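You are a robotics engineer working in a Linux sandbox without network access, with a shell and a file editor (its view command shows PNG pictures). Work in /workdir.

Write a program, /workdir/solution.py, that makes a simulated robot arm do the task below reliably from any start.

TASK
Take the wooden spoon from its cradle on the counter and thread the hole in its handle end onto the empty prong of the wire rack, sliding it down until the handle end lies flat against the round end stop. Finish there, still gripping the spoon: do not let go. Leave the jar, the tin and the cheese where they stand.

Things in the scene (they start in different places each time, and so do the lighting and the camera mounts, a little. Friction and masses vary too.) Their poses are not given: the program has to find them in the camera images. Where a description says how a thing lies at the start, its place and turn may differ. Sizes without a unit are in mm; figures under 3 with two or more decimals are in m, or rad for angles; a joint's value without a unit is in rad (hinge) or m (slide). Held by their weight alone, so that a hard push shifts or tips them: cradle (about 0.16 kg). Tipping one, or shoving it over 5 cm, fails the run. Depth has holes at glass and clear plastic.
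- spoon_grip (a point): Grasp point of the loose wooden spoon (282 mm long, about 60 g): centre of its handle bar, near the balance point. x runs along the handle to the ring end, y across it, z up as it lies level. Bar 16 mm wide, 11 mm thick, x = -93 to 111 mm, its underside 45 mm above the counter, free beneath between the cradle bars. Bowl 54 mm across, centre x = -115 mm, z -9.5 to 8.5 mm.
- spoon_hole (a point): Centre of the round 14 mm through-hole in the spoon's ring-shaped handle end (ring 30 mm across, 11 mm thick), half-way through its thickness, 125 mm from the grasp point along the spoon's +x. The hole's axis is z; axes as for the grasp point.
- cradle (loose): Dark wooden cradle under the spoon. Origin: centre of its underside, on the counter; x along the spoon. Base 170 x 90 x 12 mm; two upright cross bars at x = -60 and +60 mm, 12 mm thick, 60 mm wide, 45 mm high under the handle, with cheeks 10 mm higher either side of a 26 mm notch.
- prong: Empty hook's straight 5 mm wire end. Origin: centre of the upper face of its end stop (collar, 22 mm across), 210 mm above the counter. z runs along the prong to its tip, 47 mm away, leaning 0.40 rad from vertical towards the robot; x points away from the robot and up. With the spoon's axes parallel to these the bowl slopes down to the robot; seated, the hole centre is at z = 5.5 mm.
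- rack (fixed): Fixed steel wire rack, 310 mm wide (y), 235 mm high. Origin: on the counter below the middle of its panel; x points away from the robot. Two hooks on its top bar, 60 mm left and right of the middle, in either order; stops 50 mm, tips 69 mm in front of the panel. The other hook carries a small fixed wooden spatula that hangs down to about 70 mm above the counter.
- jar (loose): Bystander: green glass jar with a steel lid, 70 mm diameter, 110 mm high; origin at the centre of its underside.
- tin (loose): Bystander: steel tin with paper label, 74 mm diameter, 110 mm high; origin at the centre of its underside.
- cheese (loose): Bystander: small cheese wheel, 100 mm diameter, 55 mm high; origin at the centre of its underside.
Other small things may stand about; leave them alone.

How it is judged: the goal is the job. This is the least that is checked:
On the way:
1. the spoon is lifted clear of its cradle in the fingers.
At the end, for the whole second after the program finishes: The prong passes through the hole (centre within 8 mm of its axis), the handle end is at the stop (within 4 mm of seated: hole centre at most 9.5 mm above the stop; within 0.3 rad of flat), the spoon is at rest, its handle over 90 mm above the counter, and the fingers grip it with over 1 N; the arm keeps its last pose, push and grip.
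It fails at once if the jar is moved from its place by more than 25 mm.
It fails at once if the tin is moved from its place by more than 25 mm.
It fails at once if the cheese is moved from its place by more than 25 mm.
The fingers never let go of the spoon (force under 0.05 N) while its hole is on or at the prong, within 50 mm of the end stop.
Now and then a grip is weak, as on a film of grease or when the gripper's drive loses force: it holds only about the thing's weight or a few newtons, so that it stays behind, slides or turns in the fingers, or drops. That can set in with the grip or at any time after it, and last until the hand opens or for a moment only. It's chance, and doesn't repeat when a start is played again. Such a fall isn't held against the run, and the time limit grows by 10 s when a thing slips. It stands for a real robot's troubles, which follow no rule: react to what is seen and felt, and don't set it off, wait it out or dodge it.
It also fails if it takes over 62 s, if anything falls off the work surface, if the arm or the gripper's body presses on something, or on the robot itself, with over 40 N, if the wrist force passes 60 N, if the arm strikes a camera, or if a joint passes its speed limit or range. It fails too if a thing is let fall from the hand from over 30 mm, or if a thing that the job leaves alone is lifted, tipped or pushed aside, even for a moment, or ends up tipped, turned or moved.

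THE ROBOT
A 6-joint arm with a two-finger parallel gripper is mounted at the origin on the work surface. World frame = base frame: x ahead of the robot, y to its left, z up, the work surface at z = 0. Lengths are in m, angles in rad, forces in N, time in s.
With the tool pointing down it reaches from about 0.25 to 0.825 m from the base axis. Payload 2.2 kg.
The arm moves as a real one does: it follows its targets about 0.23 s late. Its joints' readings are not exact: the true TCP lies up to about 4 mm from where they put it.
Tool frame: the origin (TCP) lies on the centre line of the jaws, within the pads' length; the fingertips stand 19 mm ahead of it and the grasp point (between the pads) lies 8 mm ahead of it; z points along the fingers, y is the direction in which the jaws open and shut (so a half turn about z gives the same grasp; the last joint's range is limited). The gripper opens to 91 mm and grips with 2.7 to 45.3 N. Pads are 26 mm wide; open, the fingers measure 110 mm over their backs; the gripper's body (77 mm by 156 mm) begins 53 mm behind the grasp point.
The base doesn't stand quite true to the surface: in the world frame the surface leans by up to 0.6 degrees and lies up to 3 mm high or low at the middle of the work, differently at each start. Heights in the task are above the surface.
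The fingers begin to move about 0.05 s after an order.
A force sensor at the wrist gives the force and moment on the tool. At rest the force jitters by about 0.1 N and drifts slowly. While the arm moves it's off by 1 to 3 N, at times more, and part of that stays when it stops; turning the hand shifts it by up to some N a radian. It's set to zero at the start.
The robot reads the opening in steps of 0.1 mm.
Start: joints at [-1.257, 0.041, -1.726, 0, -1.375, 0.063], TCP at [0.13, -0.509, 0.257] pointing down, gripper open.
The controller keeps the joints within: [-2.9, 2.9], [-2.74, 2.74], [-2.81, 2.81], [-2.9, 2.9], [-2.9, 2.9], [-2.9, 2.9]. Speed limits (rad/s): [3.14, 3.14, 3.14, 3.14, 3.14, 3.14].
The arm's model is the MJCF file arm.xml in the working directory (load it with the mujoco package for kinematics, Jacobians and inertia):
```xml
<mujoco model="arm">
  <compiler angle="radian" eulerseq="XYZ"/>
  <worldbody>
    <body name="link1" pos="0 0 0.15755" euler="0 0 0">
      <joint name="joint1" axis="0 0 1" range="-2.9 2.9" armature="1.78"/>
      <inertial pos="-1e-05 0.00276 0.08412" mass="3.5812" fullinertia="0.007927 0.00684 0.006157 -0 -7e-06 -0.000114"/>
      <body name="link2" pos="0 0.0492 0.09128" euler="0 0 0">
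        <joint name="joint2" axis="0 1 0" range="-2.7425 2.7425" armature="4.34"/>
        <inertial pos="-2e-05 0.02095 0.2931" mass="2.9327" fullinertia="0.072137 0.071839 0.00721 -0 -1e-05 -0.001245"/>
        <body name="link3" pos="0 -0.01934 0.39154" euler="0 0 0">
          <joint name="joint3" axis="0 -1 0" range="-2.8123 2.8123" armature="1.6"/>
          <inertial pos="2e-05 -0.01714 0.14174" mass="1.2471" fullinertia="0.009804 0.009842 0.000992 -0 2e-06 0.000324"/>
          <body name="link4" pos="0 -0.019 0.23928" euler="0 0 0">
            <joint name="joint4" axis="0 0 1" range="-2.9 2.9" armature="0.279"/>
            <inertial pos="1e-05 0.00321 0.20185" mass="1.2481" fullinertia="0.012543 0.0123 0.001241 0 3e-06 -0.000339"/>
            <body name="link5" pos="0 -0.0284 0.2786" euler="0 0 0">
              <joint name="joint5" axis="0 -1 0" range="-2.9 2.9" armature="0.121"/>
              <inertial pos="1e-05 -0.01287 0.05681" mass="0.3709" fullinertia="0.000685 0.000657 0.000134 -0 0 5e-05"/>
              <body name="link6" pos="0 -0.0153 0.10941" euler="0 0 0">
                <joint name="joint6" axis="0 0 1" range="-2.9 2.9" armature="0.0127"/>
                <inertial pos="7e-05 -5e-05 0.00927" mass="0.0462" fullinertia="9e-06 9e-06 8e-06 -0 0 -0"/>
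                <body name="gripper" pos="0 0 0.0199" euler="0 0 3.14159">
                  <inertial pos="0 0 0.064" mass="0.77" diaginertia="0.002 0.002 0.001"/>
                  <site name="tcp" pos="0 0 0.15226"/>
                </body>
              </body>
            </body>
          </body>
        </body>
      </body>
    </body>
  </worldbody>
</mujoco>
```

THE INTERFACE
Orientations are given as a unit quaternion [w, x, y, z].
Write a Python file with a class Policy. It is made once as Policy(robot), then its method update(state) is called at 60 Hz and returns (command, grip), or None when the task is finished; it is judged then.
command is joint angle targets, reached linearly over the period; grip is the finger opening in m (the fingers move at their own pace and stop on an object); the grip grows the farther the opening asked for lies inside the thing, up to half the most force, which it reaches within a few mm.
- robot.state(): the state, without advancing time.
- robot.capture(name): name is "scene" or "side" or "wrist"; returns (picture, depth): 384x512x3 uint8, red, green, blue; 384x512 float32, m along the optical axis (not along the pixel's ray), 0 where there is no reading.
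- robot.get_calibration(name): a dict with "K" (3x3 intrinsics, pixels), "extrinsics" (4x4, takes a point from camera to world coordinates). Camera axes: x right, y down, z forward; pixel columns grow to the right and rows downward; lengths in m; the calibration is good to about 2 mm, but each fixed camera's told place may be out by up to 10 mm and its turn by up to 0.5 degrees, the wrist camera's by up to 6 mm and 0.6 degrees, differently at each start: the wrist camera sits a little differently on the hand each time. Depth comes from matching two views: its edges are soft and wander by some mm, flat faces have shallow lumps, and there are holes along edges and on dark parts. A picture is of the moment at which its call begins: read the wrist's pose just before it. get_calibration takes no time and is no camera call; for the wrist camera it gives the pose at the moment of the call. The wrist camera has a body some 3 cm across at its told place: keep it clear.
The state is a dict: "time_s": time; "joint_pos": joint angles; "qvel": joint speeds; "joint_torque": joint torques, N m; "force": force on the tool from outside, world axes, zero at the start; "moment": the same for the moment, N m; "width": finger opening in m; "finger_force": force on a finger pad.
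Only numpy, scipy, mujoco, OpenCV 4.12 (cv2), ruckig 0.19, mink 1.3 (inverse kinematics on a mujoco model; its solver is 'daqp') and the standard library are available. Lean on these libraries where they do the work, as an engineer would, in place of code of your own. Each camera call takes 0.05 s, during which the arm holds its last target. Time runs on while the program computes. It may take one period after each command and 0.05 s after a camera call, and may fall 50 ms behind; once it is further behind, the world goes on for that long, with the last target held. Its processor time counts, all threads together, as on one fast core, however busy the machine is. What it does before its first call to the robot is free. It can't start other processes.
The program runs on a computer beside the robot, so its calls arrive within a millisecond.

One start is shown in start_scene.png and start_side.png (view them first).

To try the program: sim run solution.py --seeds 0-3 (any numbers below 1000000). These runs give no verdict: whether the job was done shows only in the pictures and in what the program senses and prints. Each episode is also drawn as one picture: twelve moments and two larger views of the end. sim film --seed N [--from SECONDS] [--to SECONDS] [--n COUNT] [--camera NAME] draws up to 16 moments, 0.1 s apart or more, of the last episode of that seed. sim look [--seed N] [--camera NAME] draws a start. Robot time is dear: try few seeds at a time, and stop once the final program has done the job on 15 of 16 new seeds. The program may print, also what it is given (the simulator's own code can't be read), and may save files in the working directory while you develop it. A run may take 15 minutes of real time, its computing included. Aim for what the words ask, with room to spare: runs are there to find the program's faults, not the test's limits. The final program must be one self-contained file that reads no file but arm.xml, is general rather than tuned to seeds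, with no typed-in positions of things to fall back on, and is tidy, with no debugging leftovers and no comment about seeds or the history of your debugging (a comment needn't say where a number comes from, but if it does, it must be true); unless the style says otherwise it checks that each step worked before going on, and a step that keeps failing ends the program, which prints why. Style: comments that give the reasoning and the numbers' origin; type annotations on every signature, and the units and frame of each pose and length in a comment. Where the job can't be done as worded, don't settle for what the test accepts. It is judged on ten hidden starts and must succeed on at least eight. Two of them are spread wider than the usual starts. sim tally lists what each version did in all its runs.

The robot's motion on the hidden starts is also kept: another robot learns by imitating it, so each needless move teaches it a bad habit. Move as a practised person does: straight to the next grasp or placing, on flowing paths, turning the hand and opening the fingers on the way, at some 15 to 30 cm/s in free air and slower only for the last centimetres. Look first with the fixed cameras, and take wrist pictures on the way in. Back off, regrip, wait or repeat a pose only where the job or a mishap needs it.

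View /workdir/start_scene.png

View /workdir/start_side.png

```bash
cd /workdir; ls -la; cat arm.xml | head -5; sim --help; nproc; python -V
```

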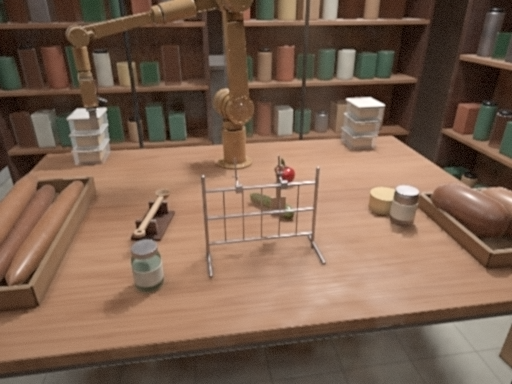

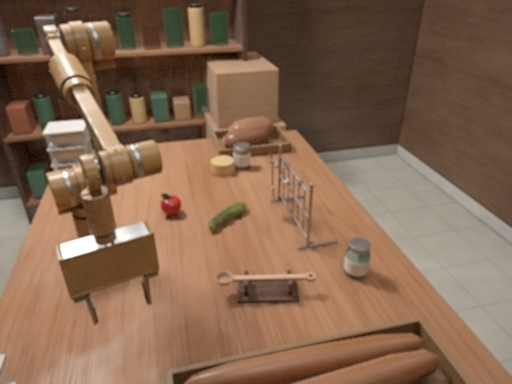

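```text
total 548
drwxr-xr-x  3 agent agent   4096 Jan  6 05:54 .
drwxr-xr-x 23 root  root    4096 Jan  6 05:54 ..
-rw-r--r--  1 agent agent   2060 Jan  1  1970 arm.xml
drwxr-xr-x  2 agent agent   4096 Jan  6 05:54 pics
-rw-r--r--  1 agent agent 285716 Jan  1  1970 start_scene.png
-rw-r--r--  1 agent agent 258021 Jan  1  1970 start_side.png
<mujoco model="arm">
  <compiler angle="radian" eulerseq="XYZ"/>
  <worldbody>
    <body name="link1" pos="0 0 0.15755" euler="0 0 0">
      <joint name="joint1" axis="0 0 1" range="-2.9 2.9" armature="1.78"/>
usage: sim [-h] {run,look,film,tally} ...

positional arguments:
  {run,look,film,tally}

options:
  -h, --help            show this help message and exit
4
Python 3.13.15
```

```bash
cd /workdir; sim run --help; sim look --help; sim film --help; ls pics; mkdir -p d
cat > probe.py <<'E'
import numpy as np, pickle, time, os
class Policy:
    def __init__(s, robot):
        s.r=robot
        d={'state':robot.state()}
        for n in ['scene','side','wrist']:
            d[n]=[(robot.get_calibration(n),)+tuple(robot.capture(n)) for i in range(2)]
        print(d['state'], [d[n][0][0] for n in ['scene','side','wrist']])
        pickle.dump(d,open('d/p_%d.pkl'%(time.time()*1000),'wb'))
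    def update(s,st): return None
E
sim run probe.py --seeds 0-3; ls d pics
```

```text
usage: sim run [-h] [--seeds SEEDS] [--film] program

positional arguments:
  program

options:
  -h, --help     show this help message and exit
  --seeds SEEDS
  --film
usage: sim look [-h] [--seed SEED] [--camera CAMERA]

options:
  -h, --help       show this help message and exit
  --seed SEED
  --camera CAMERA
usage: sim film [-h] [--seed SEED] [--from START] [--to STOP] [--n N]
                [--camera CAMERA]

options:
  -h, --help       show this help message and exit
  --seed SEED
  --from START
  --to STOP
  --n N
  --camera CAMERA
seed 0: ran (1.6 s)
  peaks (forces smoothed over 0.04 s; joint_speed as a share of its limit): {'wrist_N': 0.01, 'joint_speed': 0.0}
  printed:
    {'time_s': 0.0, 'joint_pos': array([-1.25739916e+00,  4.16244501e-02, -1.72705580e+00,  1.33246475e-04,
           -1.37459977e+00,  6.25959639e-02]), 'qvel': array([ 0.00053441, -0.00039359, -0.00085921, -0.00017094, -0.00073559,
            0.00015669]), 'joint_torque': array([ 7.58202783e-03, -1.96257797e+01,  1.27934475e+01, -5.07541837e-01,
           -1.27806225e-02,  1.95410303e-02]), 'force': array([0., 0., 0.]), 'moment': array([-5.65019256e-05, -7.95000144e-04,  4.80903855e-04]), 'finger_force': 0.0, 'width': 0.091256} [{'K': array([[380.66276529,   0.        , 255.35208669],
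           [  0.        , 380.66276529, 192.19610164],
           [  0.        ,   0.        ,   1.        ]]), 'extrinsics': array([[ 0.16967393,  0.42796229, -0.88772689,  1.55773487],
           [ 0.98538735, -0.06003892,  0.15939604, -0.18025161],
           [ 0.01491733, -0.90180021, -0.43189566,  0.63285105],
           [ 0.        ,  0.        ,  0.        ,  1.        ]])}, {'K': array([[405.76131631,   0.        , 258.91662143],
           [  0.        , 405.76131631, 184.96530885],
           [  0.        ,   0.        ,   1.        ]]), 'extrinsics': array([[ 0.95899458, -0.156804  ,  0.23609721,  0.22864938],
           [-0.28287306, -0.47759656,  0.83179586, -1.15336275],
           [-0.0176697 , -0.86447327, -0.50236814,  0.839277  ],
           [ 0.        ,  0.        ,  0.        ,  1.        ]])}, {'K': array([[360.66248669,   0.        , 257.04279629],
           [  0.        , 360.66248669, 192.04527215],
           [  0.        ,   0.        ,   1.        ]]), 'extrinsics': array([[-9.68833293e-01, -2.36754608e-01, -7.28649863e-02,
             1.52599817e-01],
           [-2.47713638e-01,  9.25892392e-01,  2.85238903e-01,
            -5.84360191e-01],
           [-6.64883753e-05,  2.94398597e-01, -9.55682720e-01,
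             3.88976476e-01],
           [ 0.00000000e+00,  0.00000000e+00,  0.00000000e+00,
             1.00000000e+00]])}]
seed 1: ran (1.6 s)
  peaks (forces smoothed over 0.04 s; joint_speed as a share of its limit): {'wrist_N': 0.02, 'joint_speed': 0.0}
  printed:
    {'time_s': 0.0, 'joint_pos': array([-1.25740827e+00,  4.16286591e-02, -1.72705746e+00,  1.26485925e-04,
           -1.37459691e+00,  6.26008979e-02]), 'qvel': array([-0.00021045,  0.00033557, -0.00090099, -0.00013699,  0.00075494,
            0.00099174]), 'joint_torque': array([  0.15999871, -19.77040184,  12.80298872,  -0.48363382,
             0.03551455,   0.04568268]), 'force': array([0., 0., 0.]), 'moment': array([0.0092145 , 0.00614265, 0.00347213]), 'finger_force': 0.0, 'width': 0.091256} [{'K': array([[380.66276529,   0.        , 255.35208669],
           [  0.        , 380.66276529, 192.19610164],
           [  0.        ,   0.        ,   1.        ]]), 'extrinsics': array([[ 0.16353683,  0.44386915, -0.8810425 ,  1.54867167],
           [ 0.98637548, -0.0897386 ,  0.13787816, -0.15446719],
           [-0.01786366, -0.89158688, -0.45249721,  0.61979352],
           [ 0.        ,  0.        ,  0.        ,  1.        ]])}, {'K': array([[405.76131631,   0.        , 258.91662143],
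           [  0.        , 405.76131631, 184.96530885],
           [  0.        ,   0.        ,   1.        ]]), 'extrinsics': array([[ 0.96671819, -0.14158529,  0.21309514,  0.25205554],
           [-0.25535501, -0.4825165 ,  0.83783748, -1.15119419],
           [-0.01580354, -0.86436765, -0.502612  ,  0.84238445],
           [ 0.        ,  0.        ,  0.        ,  1.        ]])}, {'K': array([[360.66248669,   0.        , 257.04279629],
           [  0.        , 360.66248669, 192.04527215],
           [  0.        ,   0.        ,   1.        ]]), 'extrinsics': array([[-9.68835735e-01, -2.36744189e-01, -7.28663743e-02,
             1.52591612e-01],
           [-2.47704089e-01,  9.25895430e-01,  2.85237334e-01,
            -5.84362912e-01],
           [-6.16384057e-05,  2.94397421e-01, -9.55683083e-01,
             3.88970232e-01],
           [ 0.00000000e+00,  0.00000000e+00,  0.00000000e+00,
             1.00000000e+00]])}]
seed 2: ran (1.6 s)
  peaks (forces smoothed over 0.04 s; joint_speed as a share of its limit): {'wrist_N': 0.02, 'joint_speed': 0.0}
  printed:
    {'time_s': 0.0, 'joint_pos': array([-1.25739183e+00,  4.16308220e-02, -1.72705742e+00,  1.34048459e-04,
           -1.37460171e+00,  6.26026281e-02]), 'qvel': array([-0.00049953, -0.00073188,  0.00149348,  0.00015564, -0.00025732,
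           -0.00053699]), 'joint_torque': array([-2.28998247e-02, -1.37680373e+01,  1.72962126e+01, -5.12349292e-01,
           -4.16338850e-03, -3.52642763e-02]), 'force': array([0., 0., 0.]), 'moment': array([-0.00014145,  0.00133867,  0.00100948]), 'finger_force': 0.0, 'width': 0.091256} [{'K': array([[380.66276529,   0.        , 255.35208669],
           [  0.        , 380.66276529, 192.19610164],
           [  0.        ,   0.        ,   1.        ]]), 'extrinsics': array([[ 0.16318038,  0.42876824, -0.88855499,  1.52776588],
           [ 0.9862252 , -0.04619206,  0.15882744, -0.15157979],
           [ 0.02705598, -0.90223284, -0.43039967,  0.62196734],
           [ 0.        ,  0.        ,  0.        ,  1.        ]])}, {'K': array([[405.76131631,   0.        , 258.91662143],
           [  0.        , 405.76131631, 184.96530885],
           [  0.        ,   0.        ,   1.        ]]), 'extrinsics': array([[ 0.96514365, -0.10569862,  0.23942752,  0.22971266],
           [-0.2605753 , -0.473572  ,  0.84132638, -1.14413252],
           [ 0.02445913, -0.87438971, -0.48460746,  0.83897197],
           [ 0.        ,  0.        ,  0.        ,  1.        ]])}, {'K': array([[360.66248669,   0.        , 257.04279629],
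           [  0.        , 360.66248669, 192.04527215],
           [  0.        ,   0.        ,   1.        ]]), 'extrinsics': array([[-9.68832644e-01, -2.36756850e-01, -7.28663230e-02,
             1.52598395e-01],
           [-2.47716174e-01,  9.25890426e-01,  2.85243082e-01,
            -5.84368070e-01],
           [-6.70227124e-05,  2.94402976e-01, -9.55681371e-01,
             3.88962101e-01],
           [ 0.00000000e+00,  0.00000000e+00,  0.00000000e+00,
             1.00000000e+00]])}]
seed 3: ran (1.6 s)
  peaks (forces smoothed over 0.04 s; joint_speed as a share of its limit): {'wrist_N': 0.01, 'joint_speed': 0.0}
  printed:
    {'time_s': 0.0, 'joint_pos': array([-1.25738783e+00,  4.16295959e-02, -1.72705702e+00,  1.36707550e-04,
           -1.37459302e+00,  6.26002736e-02]), 'qvel': array([-4.85500544e-04,  6.54828942e-04, -9.75803904e-05,  7.70686714e-04,
           -1.38553762e-05, -7.36369892e-04]), 'joint_torque': array([-1.41214966e-01, -1.99402849e+01,  1.27551737e+01, -4.68048957e-01,
            4.83468642e-03, -7.14763404e-03]), 'force': array([0., 0., 0.]), 'moment': array([-0.00725407,  0.00113619,  0.00552996]), 'finger_force': 0.0, 'width': 0.091256} [{'K': array([[380.66276529,   0.        , 255.35208669],
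           [  0.        , 380.66276529, 192.19610164],
           [  0.        ,   0.        ,   1.        ]]), 'extrinsics': array([[ 1.46630481e-01,  4.28653323e-01, -8.91490791e-01,
             1.54095705e+00],
           [ 9.89191100e-01, -6.41648656e-02,  1.31847782e-01,
            -1.48373321e-01],
           [-6.85396692e-04, -9.01187660e-01, -4.33428578e-01,
             6.29921814e-01],
           [ 0.00000000e+00,  0.00000000e+00,  0.00000000e+00,
             1.00000000e+00]])}, {'K': array([[405.76131631,   0.        , 258.91662143],
           [  0.        , 405.76131631, 184.96530885],
           [  0.        ,   0.        ,   1.        ]]), 'extrinsics': array([[ 0.96874836, -0.105281  ,  0.22459413,  0.23756044],
           [-0.24695112, -0.49432769,  0.83345982, -1.13672988],
           [ 0.02327562, -0.86287661, -0.5048784 ,  0.82888762],
           [ 0.        ,  0.        ,  0.        ,  1.        ]])}, {'K': array([[360.66248669,   0.        , 257.04279629],
           [  0.        , 360.66248669, 192.04527215],
           [  0.        ,   0.        ,   1.        ]]), 'extrinsics': array([[-9.68831304e-01, -2.36763305e-01, -7.28631653e-02,
             1.52604775e-01],
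           [-2.47721413e-01,  9.25890709e-01,  2.85237615e-01,
            -5.84362555e-01],
           [-7.04725247e-05,  2.94396897e-01, -9.55683244e-01,
             3.88971757e-01],
           [ 0.00000000e+00,  0.00000000e+00,  0.00000000e+00,
             1.00000000e+00]])}]
4 run
d:
p_1799214911331.pkl
p_1799214911627.pkl
p_1799214911752.pkl
p_1799214912476.pkl

pics:
```

```bash
cd /workdir; rm d/*; sed -i 's/        print.*//; s/for i in range(2)/for i in range(2 if n!="wrist" else 1)/; s#d/p_%d.pkl.%(time.time()\*1000)#d/last.pkl'"'"'#' probe.py; cat probe.py
for s in 0 1 2 3 4 5 6 7 8 9 10 11; do sim run probe.py --seeds $s >/dev/null; mv d/last.pkl d/p$s.pkl; done
cat > v.py <<'E'
import pickle,cv2,numpy as np
for n in ['scene','side']:
    ims=[pickle.load(open(f'd/p{s}.pkl','rb'))[n][0][1] for s in range(12)]
    cv2.imwrite(f'pics/all_{n}.png',np.vstack([np.hstack(ims[i*3:i*3+3]) for i in range(4)])[:,:,::-1])
d=pickle.load(open('d/p0.pkl','rb'))
rows=[]
for n in ['scene','side']:
    c,im,z=d[n][0]
    zc=cv2.applyColorMap(np.clip((z-0.6)/1.2*255,0,255).astype('u1'),cv2.COLORMAP_TURBO); zc[z==0]=0
    rows.append(cv2.resize(np.hstack([im[:,:,::-1],zc]),None,fx=2,fy=2,interpolation=cv2.INTER_NEAREST))
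cv2.imwrite('pics/dep.png',np.vstack(rows))
E
python v.py; python -c "import matplotlib"
```

View /workdir/pics/all_scene.png

View /workdir/pics/all_side.png

View /workdir/pics/dep.png

```text
import numpy as np, pickle, time, os
class Policy:
    def __init__(s, robot):
        s.r=robot
        d={'state':robot.state()}
        for n in ['scene','side','wrist']:
            d[n]=[(robot.get_calibration(n),)+tuple(robot.capture(n)) for i in range(2 if n!="wrist" else 1)]

        pickle.dump(d,open('d/last.pkl','wb'))
    def update(s,st): return None
Traceback (most recent call last):
  File "<string>", line 1, in <module>
    import matplotlib
ModuleNotFoundError: No module named 'matplotlib'
```

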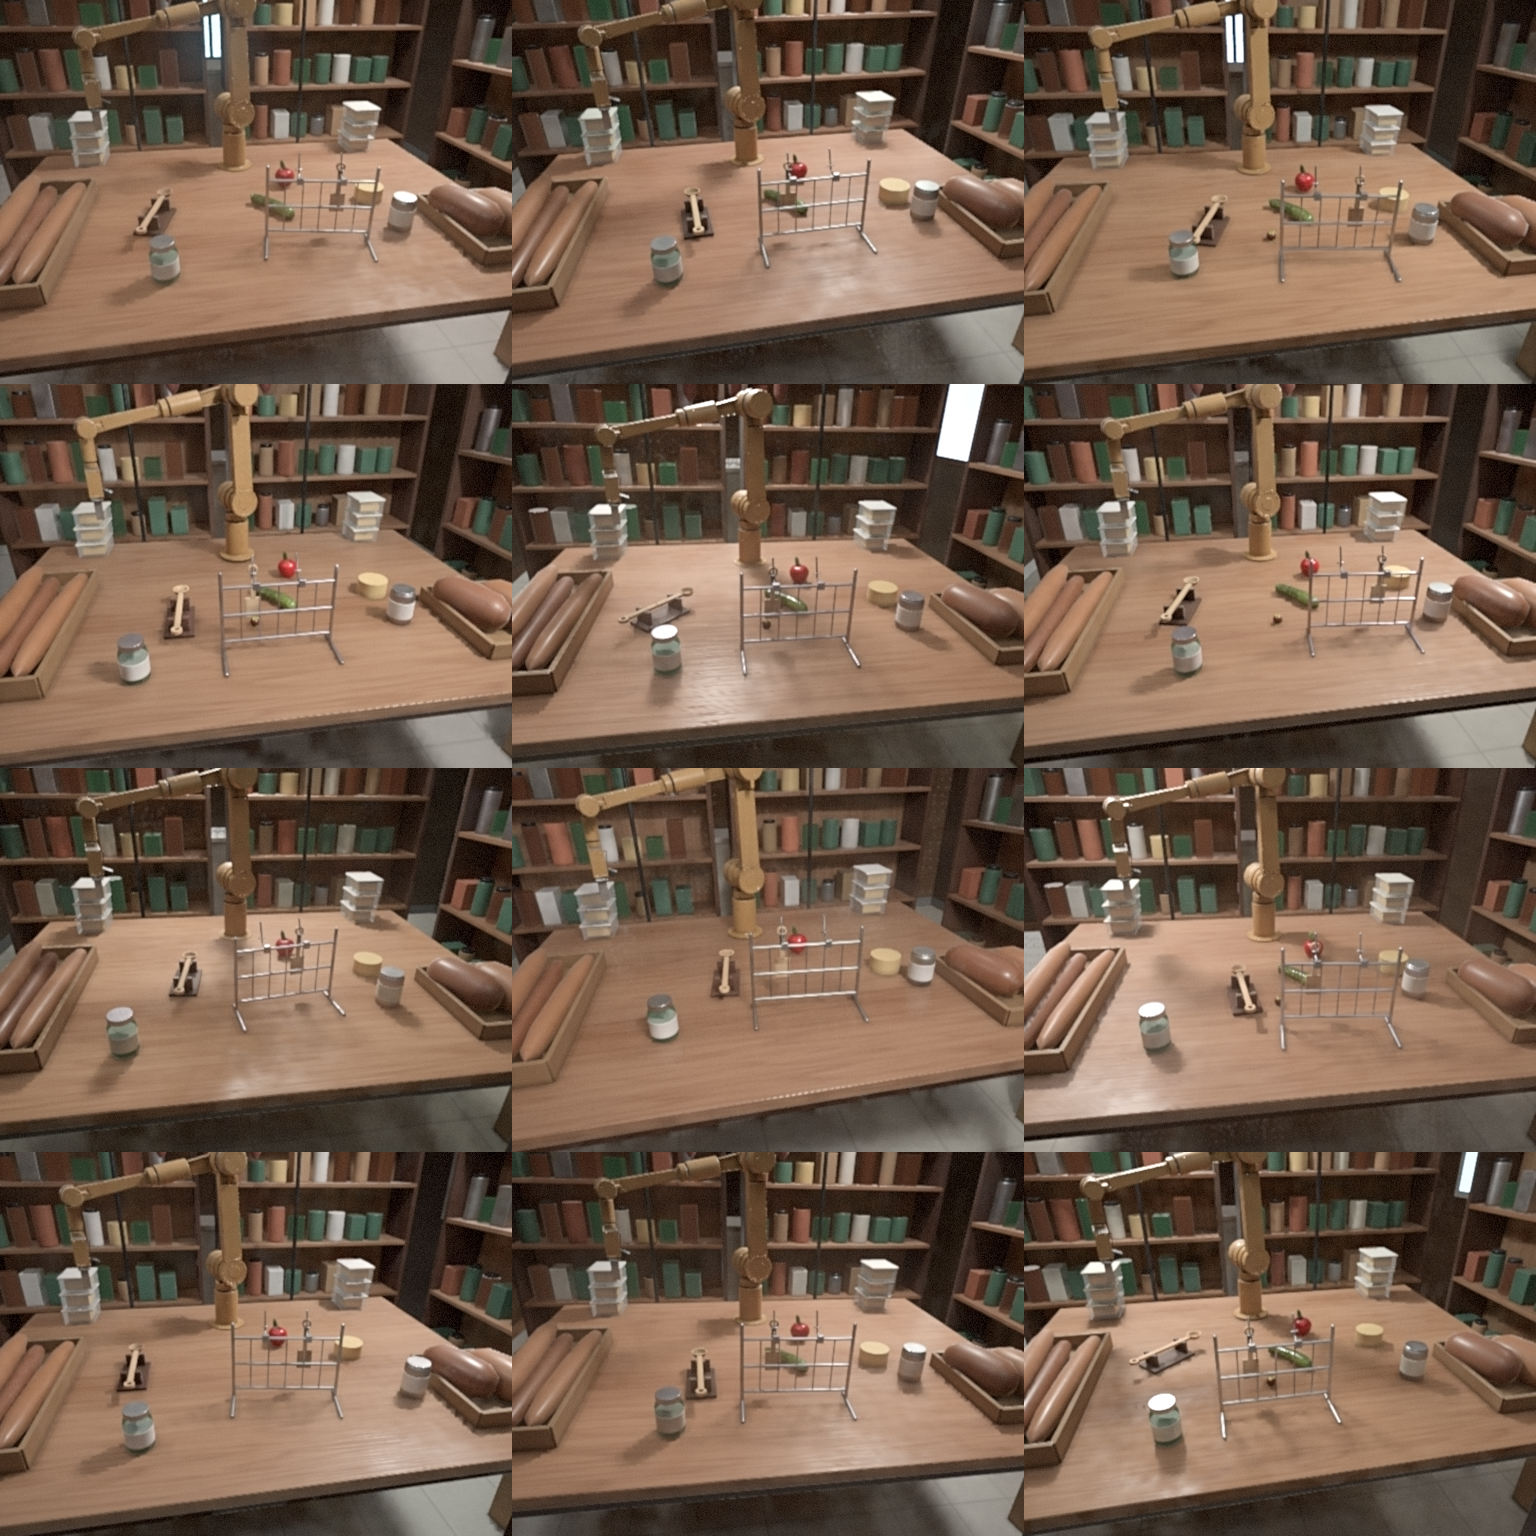

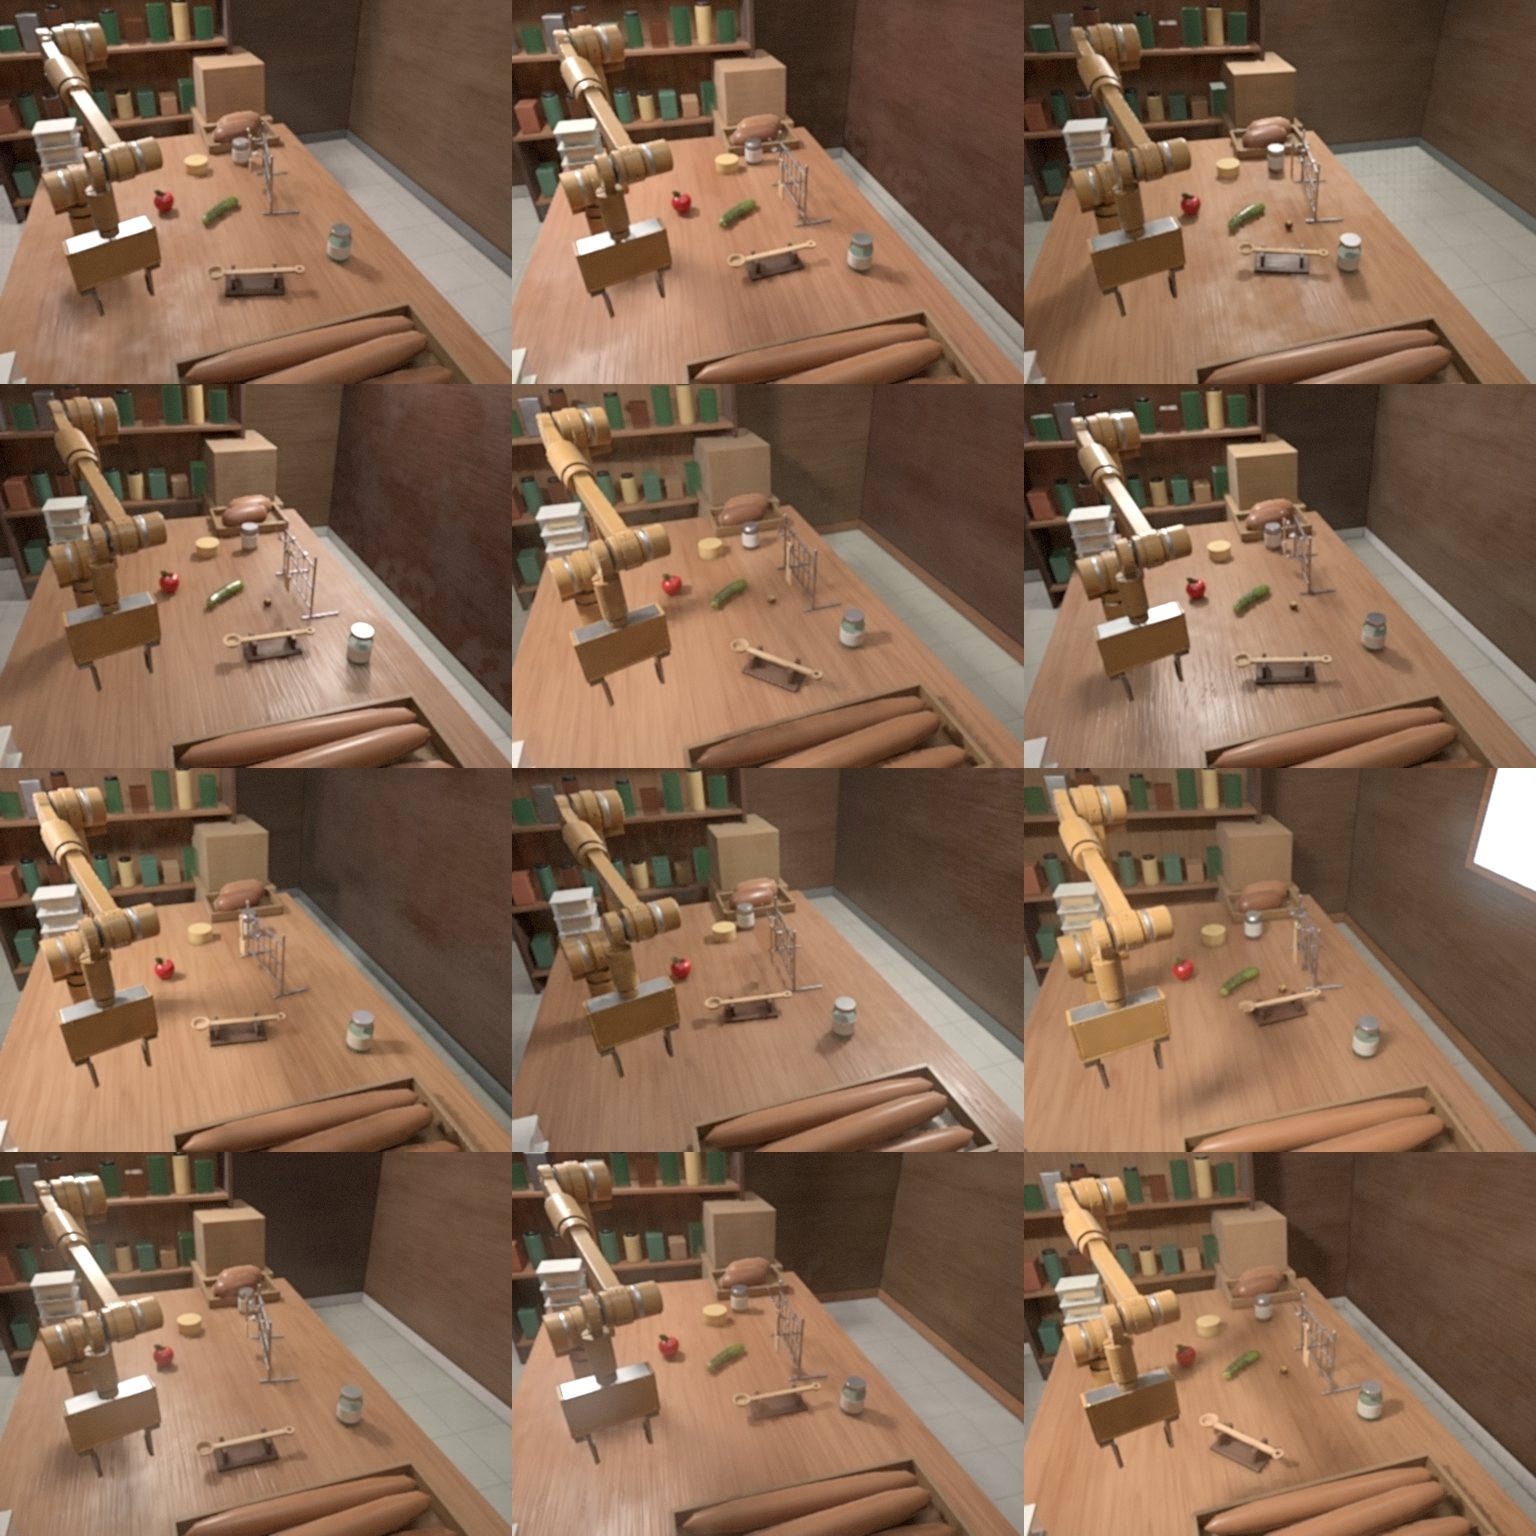

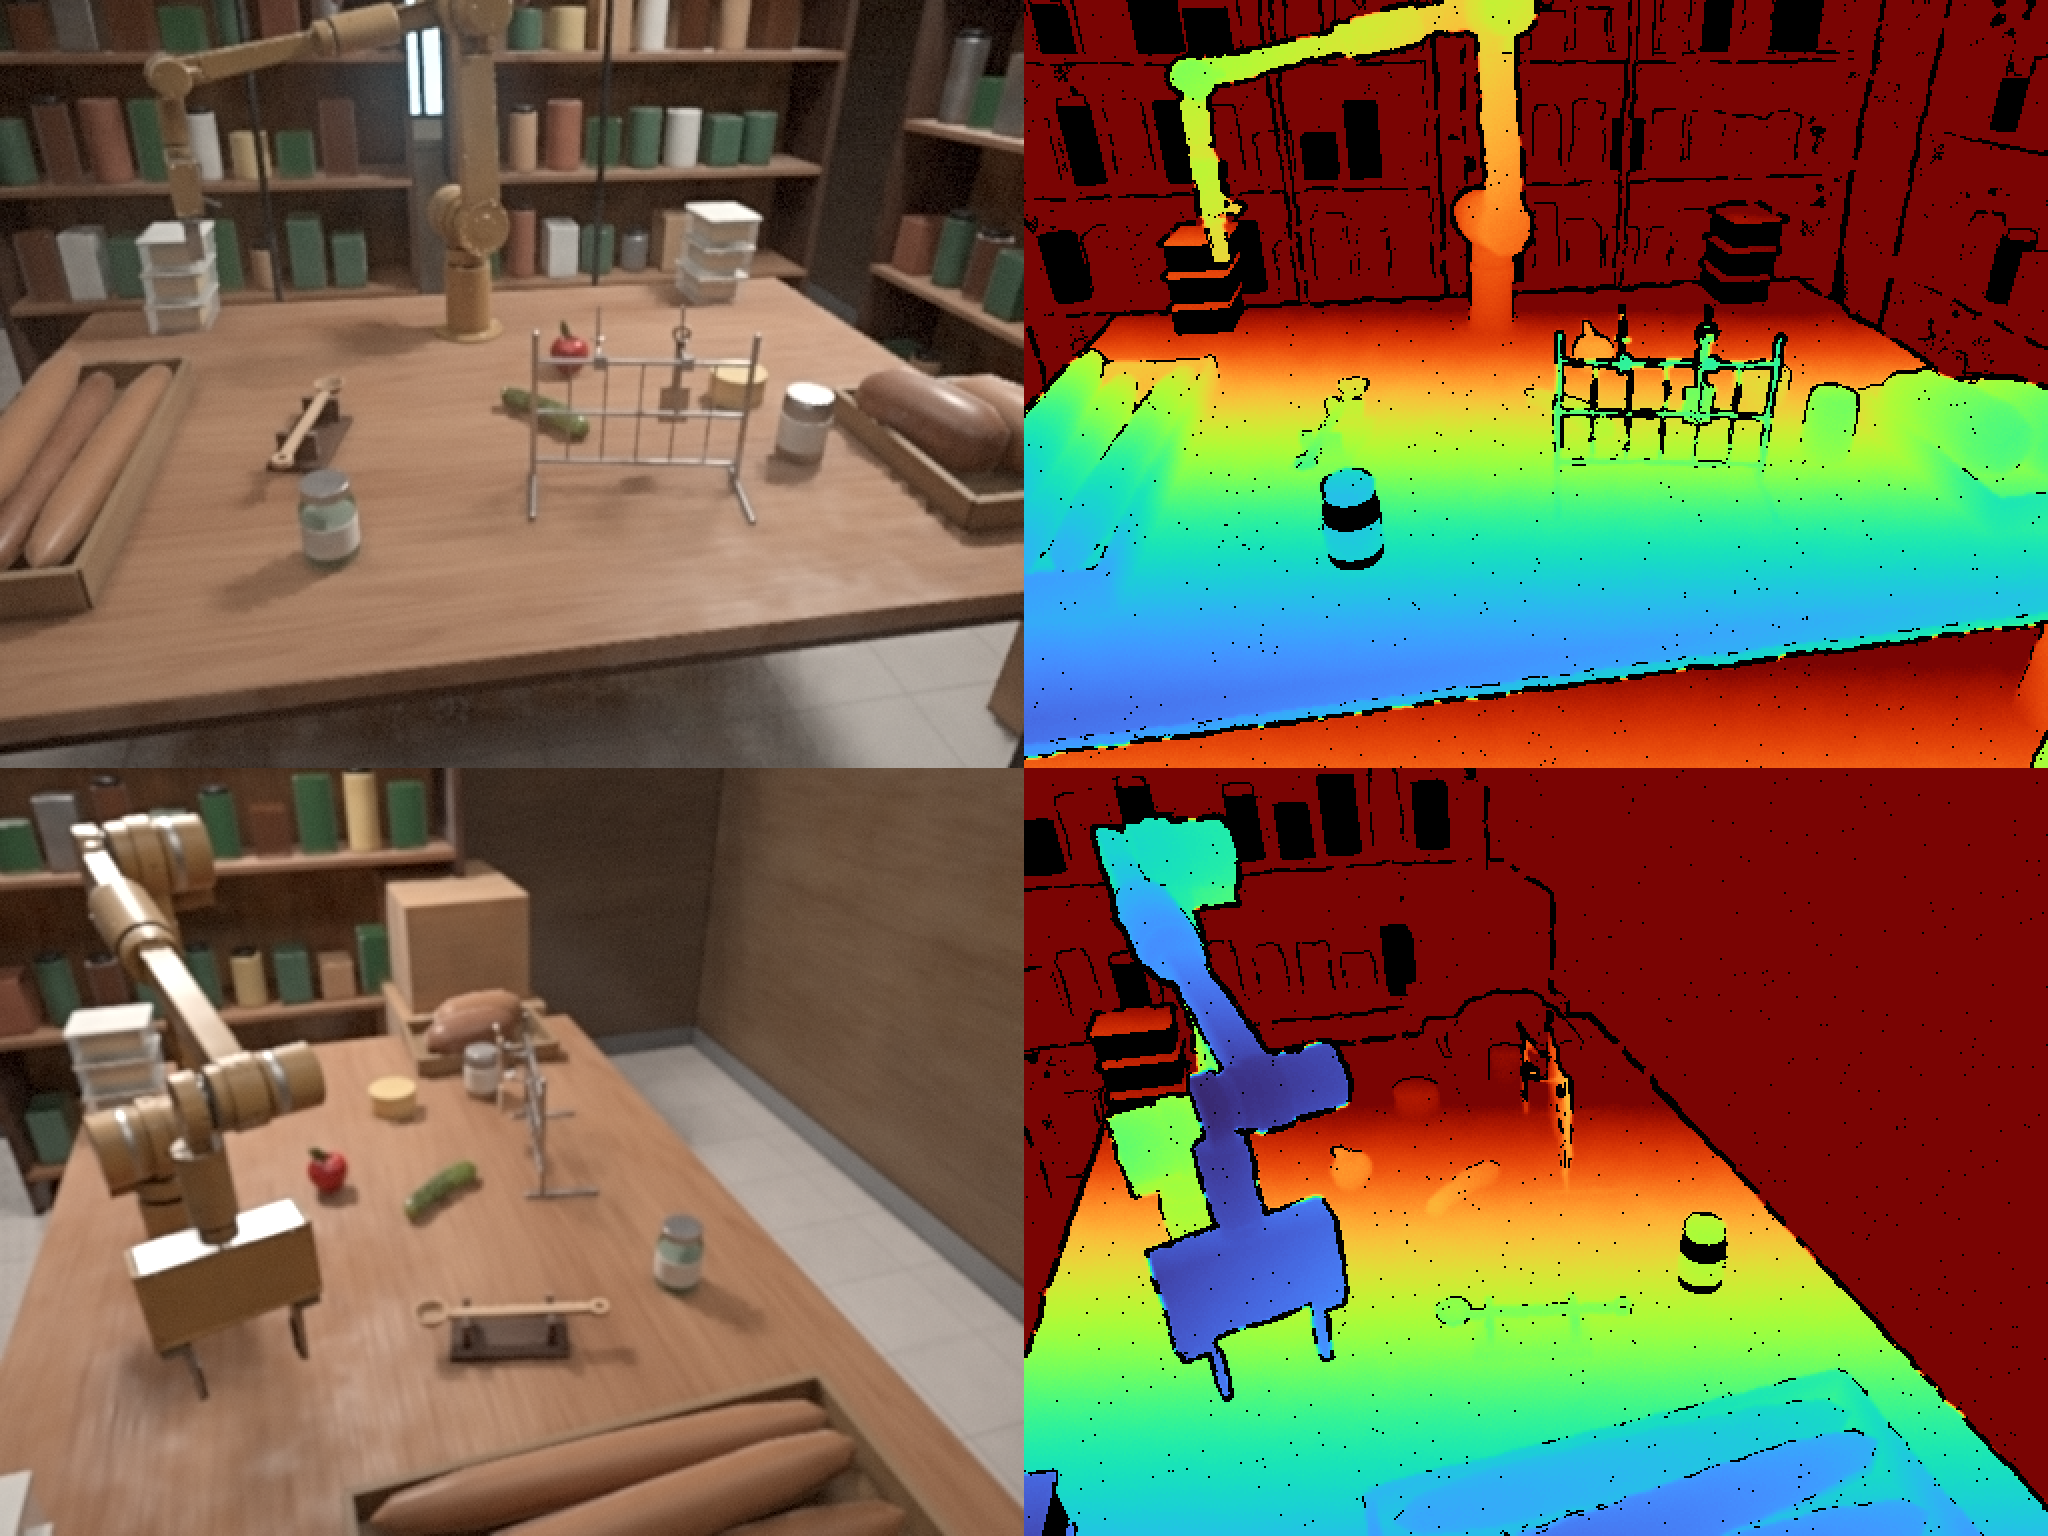

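```bash
cd /workdir; cat > u.py <<'E'
import pickle,cv2,numpy as np,mujoco
np.set_printoptions(precision=4,suppress=True,linewidth=150)
m=mujoco.MjModel.from_xml_path('arm.xml');D=mujoco.MjData(m)
def fk(q):
    D.qpos[:]=q;mujoco.mj_kinematics(m,D);T=np.eye(4);T[:3,:3]=D.site_xmat[0].reshape(3,3);T[:3,3]=D.site_xpos[0];return T
def cloud(c,z):
    K=c['K'];v,u=np.mgrid[:384,:512]
    P=np.stack([(u-K[0,2])/K[0,0]*z,(v-K[1,2])/K[1,1]*z,z],-1)
    return P@c['extrinsics'][:3,:3].T+c['extrinsics'][:3,3]
E
cat > v.py <<'E'
from u import *
d=pickle.load(open('d/p0.pkl','rb'))
T=fk(d['state']['joint_pos']);print(T);print(np.linalg.inv(T)@d['wrist'][0][0]['extrinsics'])
tiles=[]
for s in range(6):
    d=pickle.load(open(f'd/p{s}.pkl','rb'))
    for n in ['scene','side']:
        c,im,z=d[n][0];P=cloud(c,z)[z>0]
        P=P[(P[:,0]>0.1)&(P[:,0]<1.1)&(abs(P[:,1])<0.6)&(P[:,2]<0.3)&(P[:,2]>-.03)]
        t=P[abs(P[:,2])<0.02]
        for i in range(4):
            a=np.linalg.lstsq(np.c_[t[:,:2]-[.5,0],np.ones(len(t))],t[:,2],rcond=None)[0];r=t[:,2]-np.c_[t[:,:2]-[.5,0],np.ones(len(t))]@a;t=t[abs(r)<2.5*r.std()]
        print(s,n,a,r.std())
        P=P[np.argsort(P[:,2])]
        o=np.zeros((500,600,3),'u1');col=cv2.applyColorMap(np.clip(P[:,2]/.27*255,0,255).astype('u1')[:,None],cv2.COLORMAP_TURBO)[:,0]
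        o[((1.1-P[:,0])*500).astype(int),((.6-P[:,1])*500).astype(int)]=col;tiles.append(o)
cv2.imwrite('pics/top.png',np.vstack([np.hstack(tiles[i*4:i*4+4]) for i in range(3)]))
cv2.imwrite('pics/w.png',cv2.resize(d['wrist'][0][1][:,:,::-1],None,fx=2,fy=2))
E
python v.py
```

View /workdir/pics/top.png

View /workdir/pics/w.png

```text
[[ 0.2482 -0.9687 -0.0004  0.1302]
 [-0.9687 -0.2482  0.0016 -0.5082]
 [-0.0017 -0.     -1.      0.2566]
 [ 0.      0.      0.      1.    ]]
[[-0.0005 -0.9562 -0.2928  0.0791]
 [ 1.     -0.0004 -0.0002 -0.0028]
 [ 0.     -0.2928  0.9562 -0.1325]
 [ 0.      0.      0.      1.    ]]
0 scene [-0.0039  0.0114  0.0106] 0.0015537157497415165
0 side [-0.0069  0.0095 -0.0027] 0.0021701923125265745
1 scene [-0.0062  0.0024 -0.0072] 0.0015886863091590004
1 side [-0.0117 -0.0003 -0.0043] 0.002096093069247051
2 scene [-0.0001  0.0137 -0.0021] 0.0015457000774758208
2 side [0.0082 0.0105 0.0046] 0.0020902875216425713
3 scene [ 0.0108  0.0003 -0.0082] 0.0015830183240804533
3 side [ 0.0113 -0.0036 -0.0103] 0.0021500441659215853
4 scene [-0.0112 -0.0031  0.0098] 0.001582404762181049
4 side [-0.0105  0.0024 -0.0004] 0.0021206080576300864
5 scene [-0.0031  0.004   0.0027] 0.0015798567464465044
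5 side [0.0021 0.0133 0.0087] 0.002107559989865408
```

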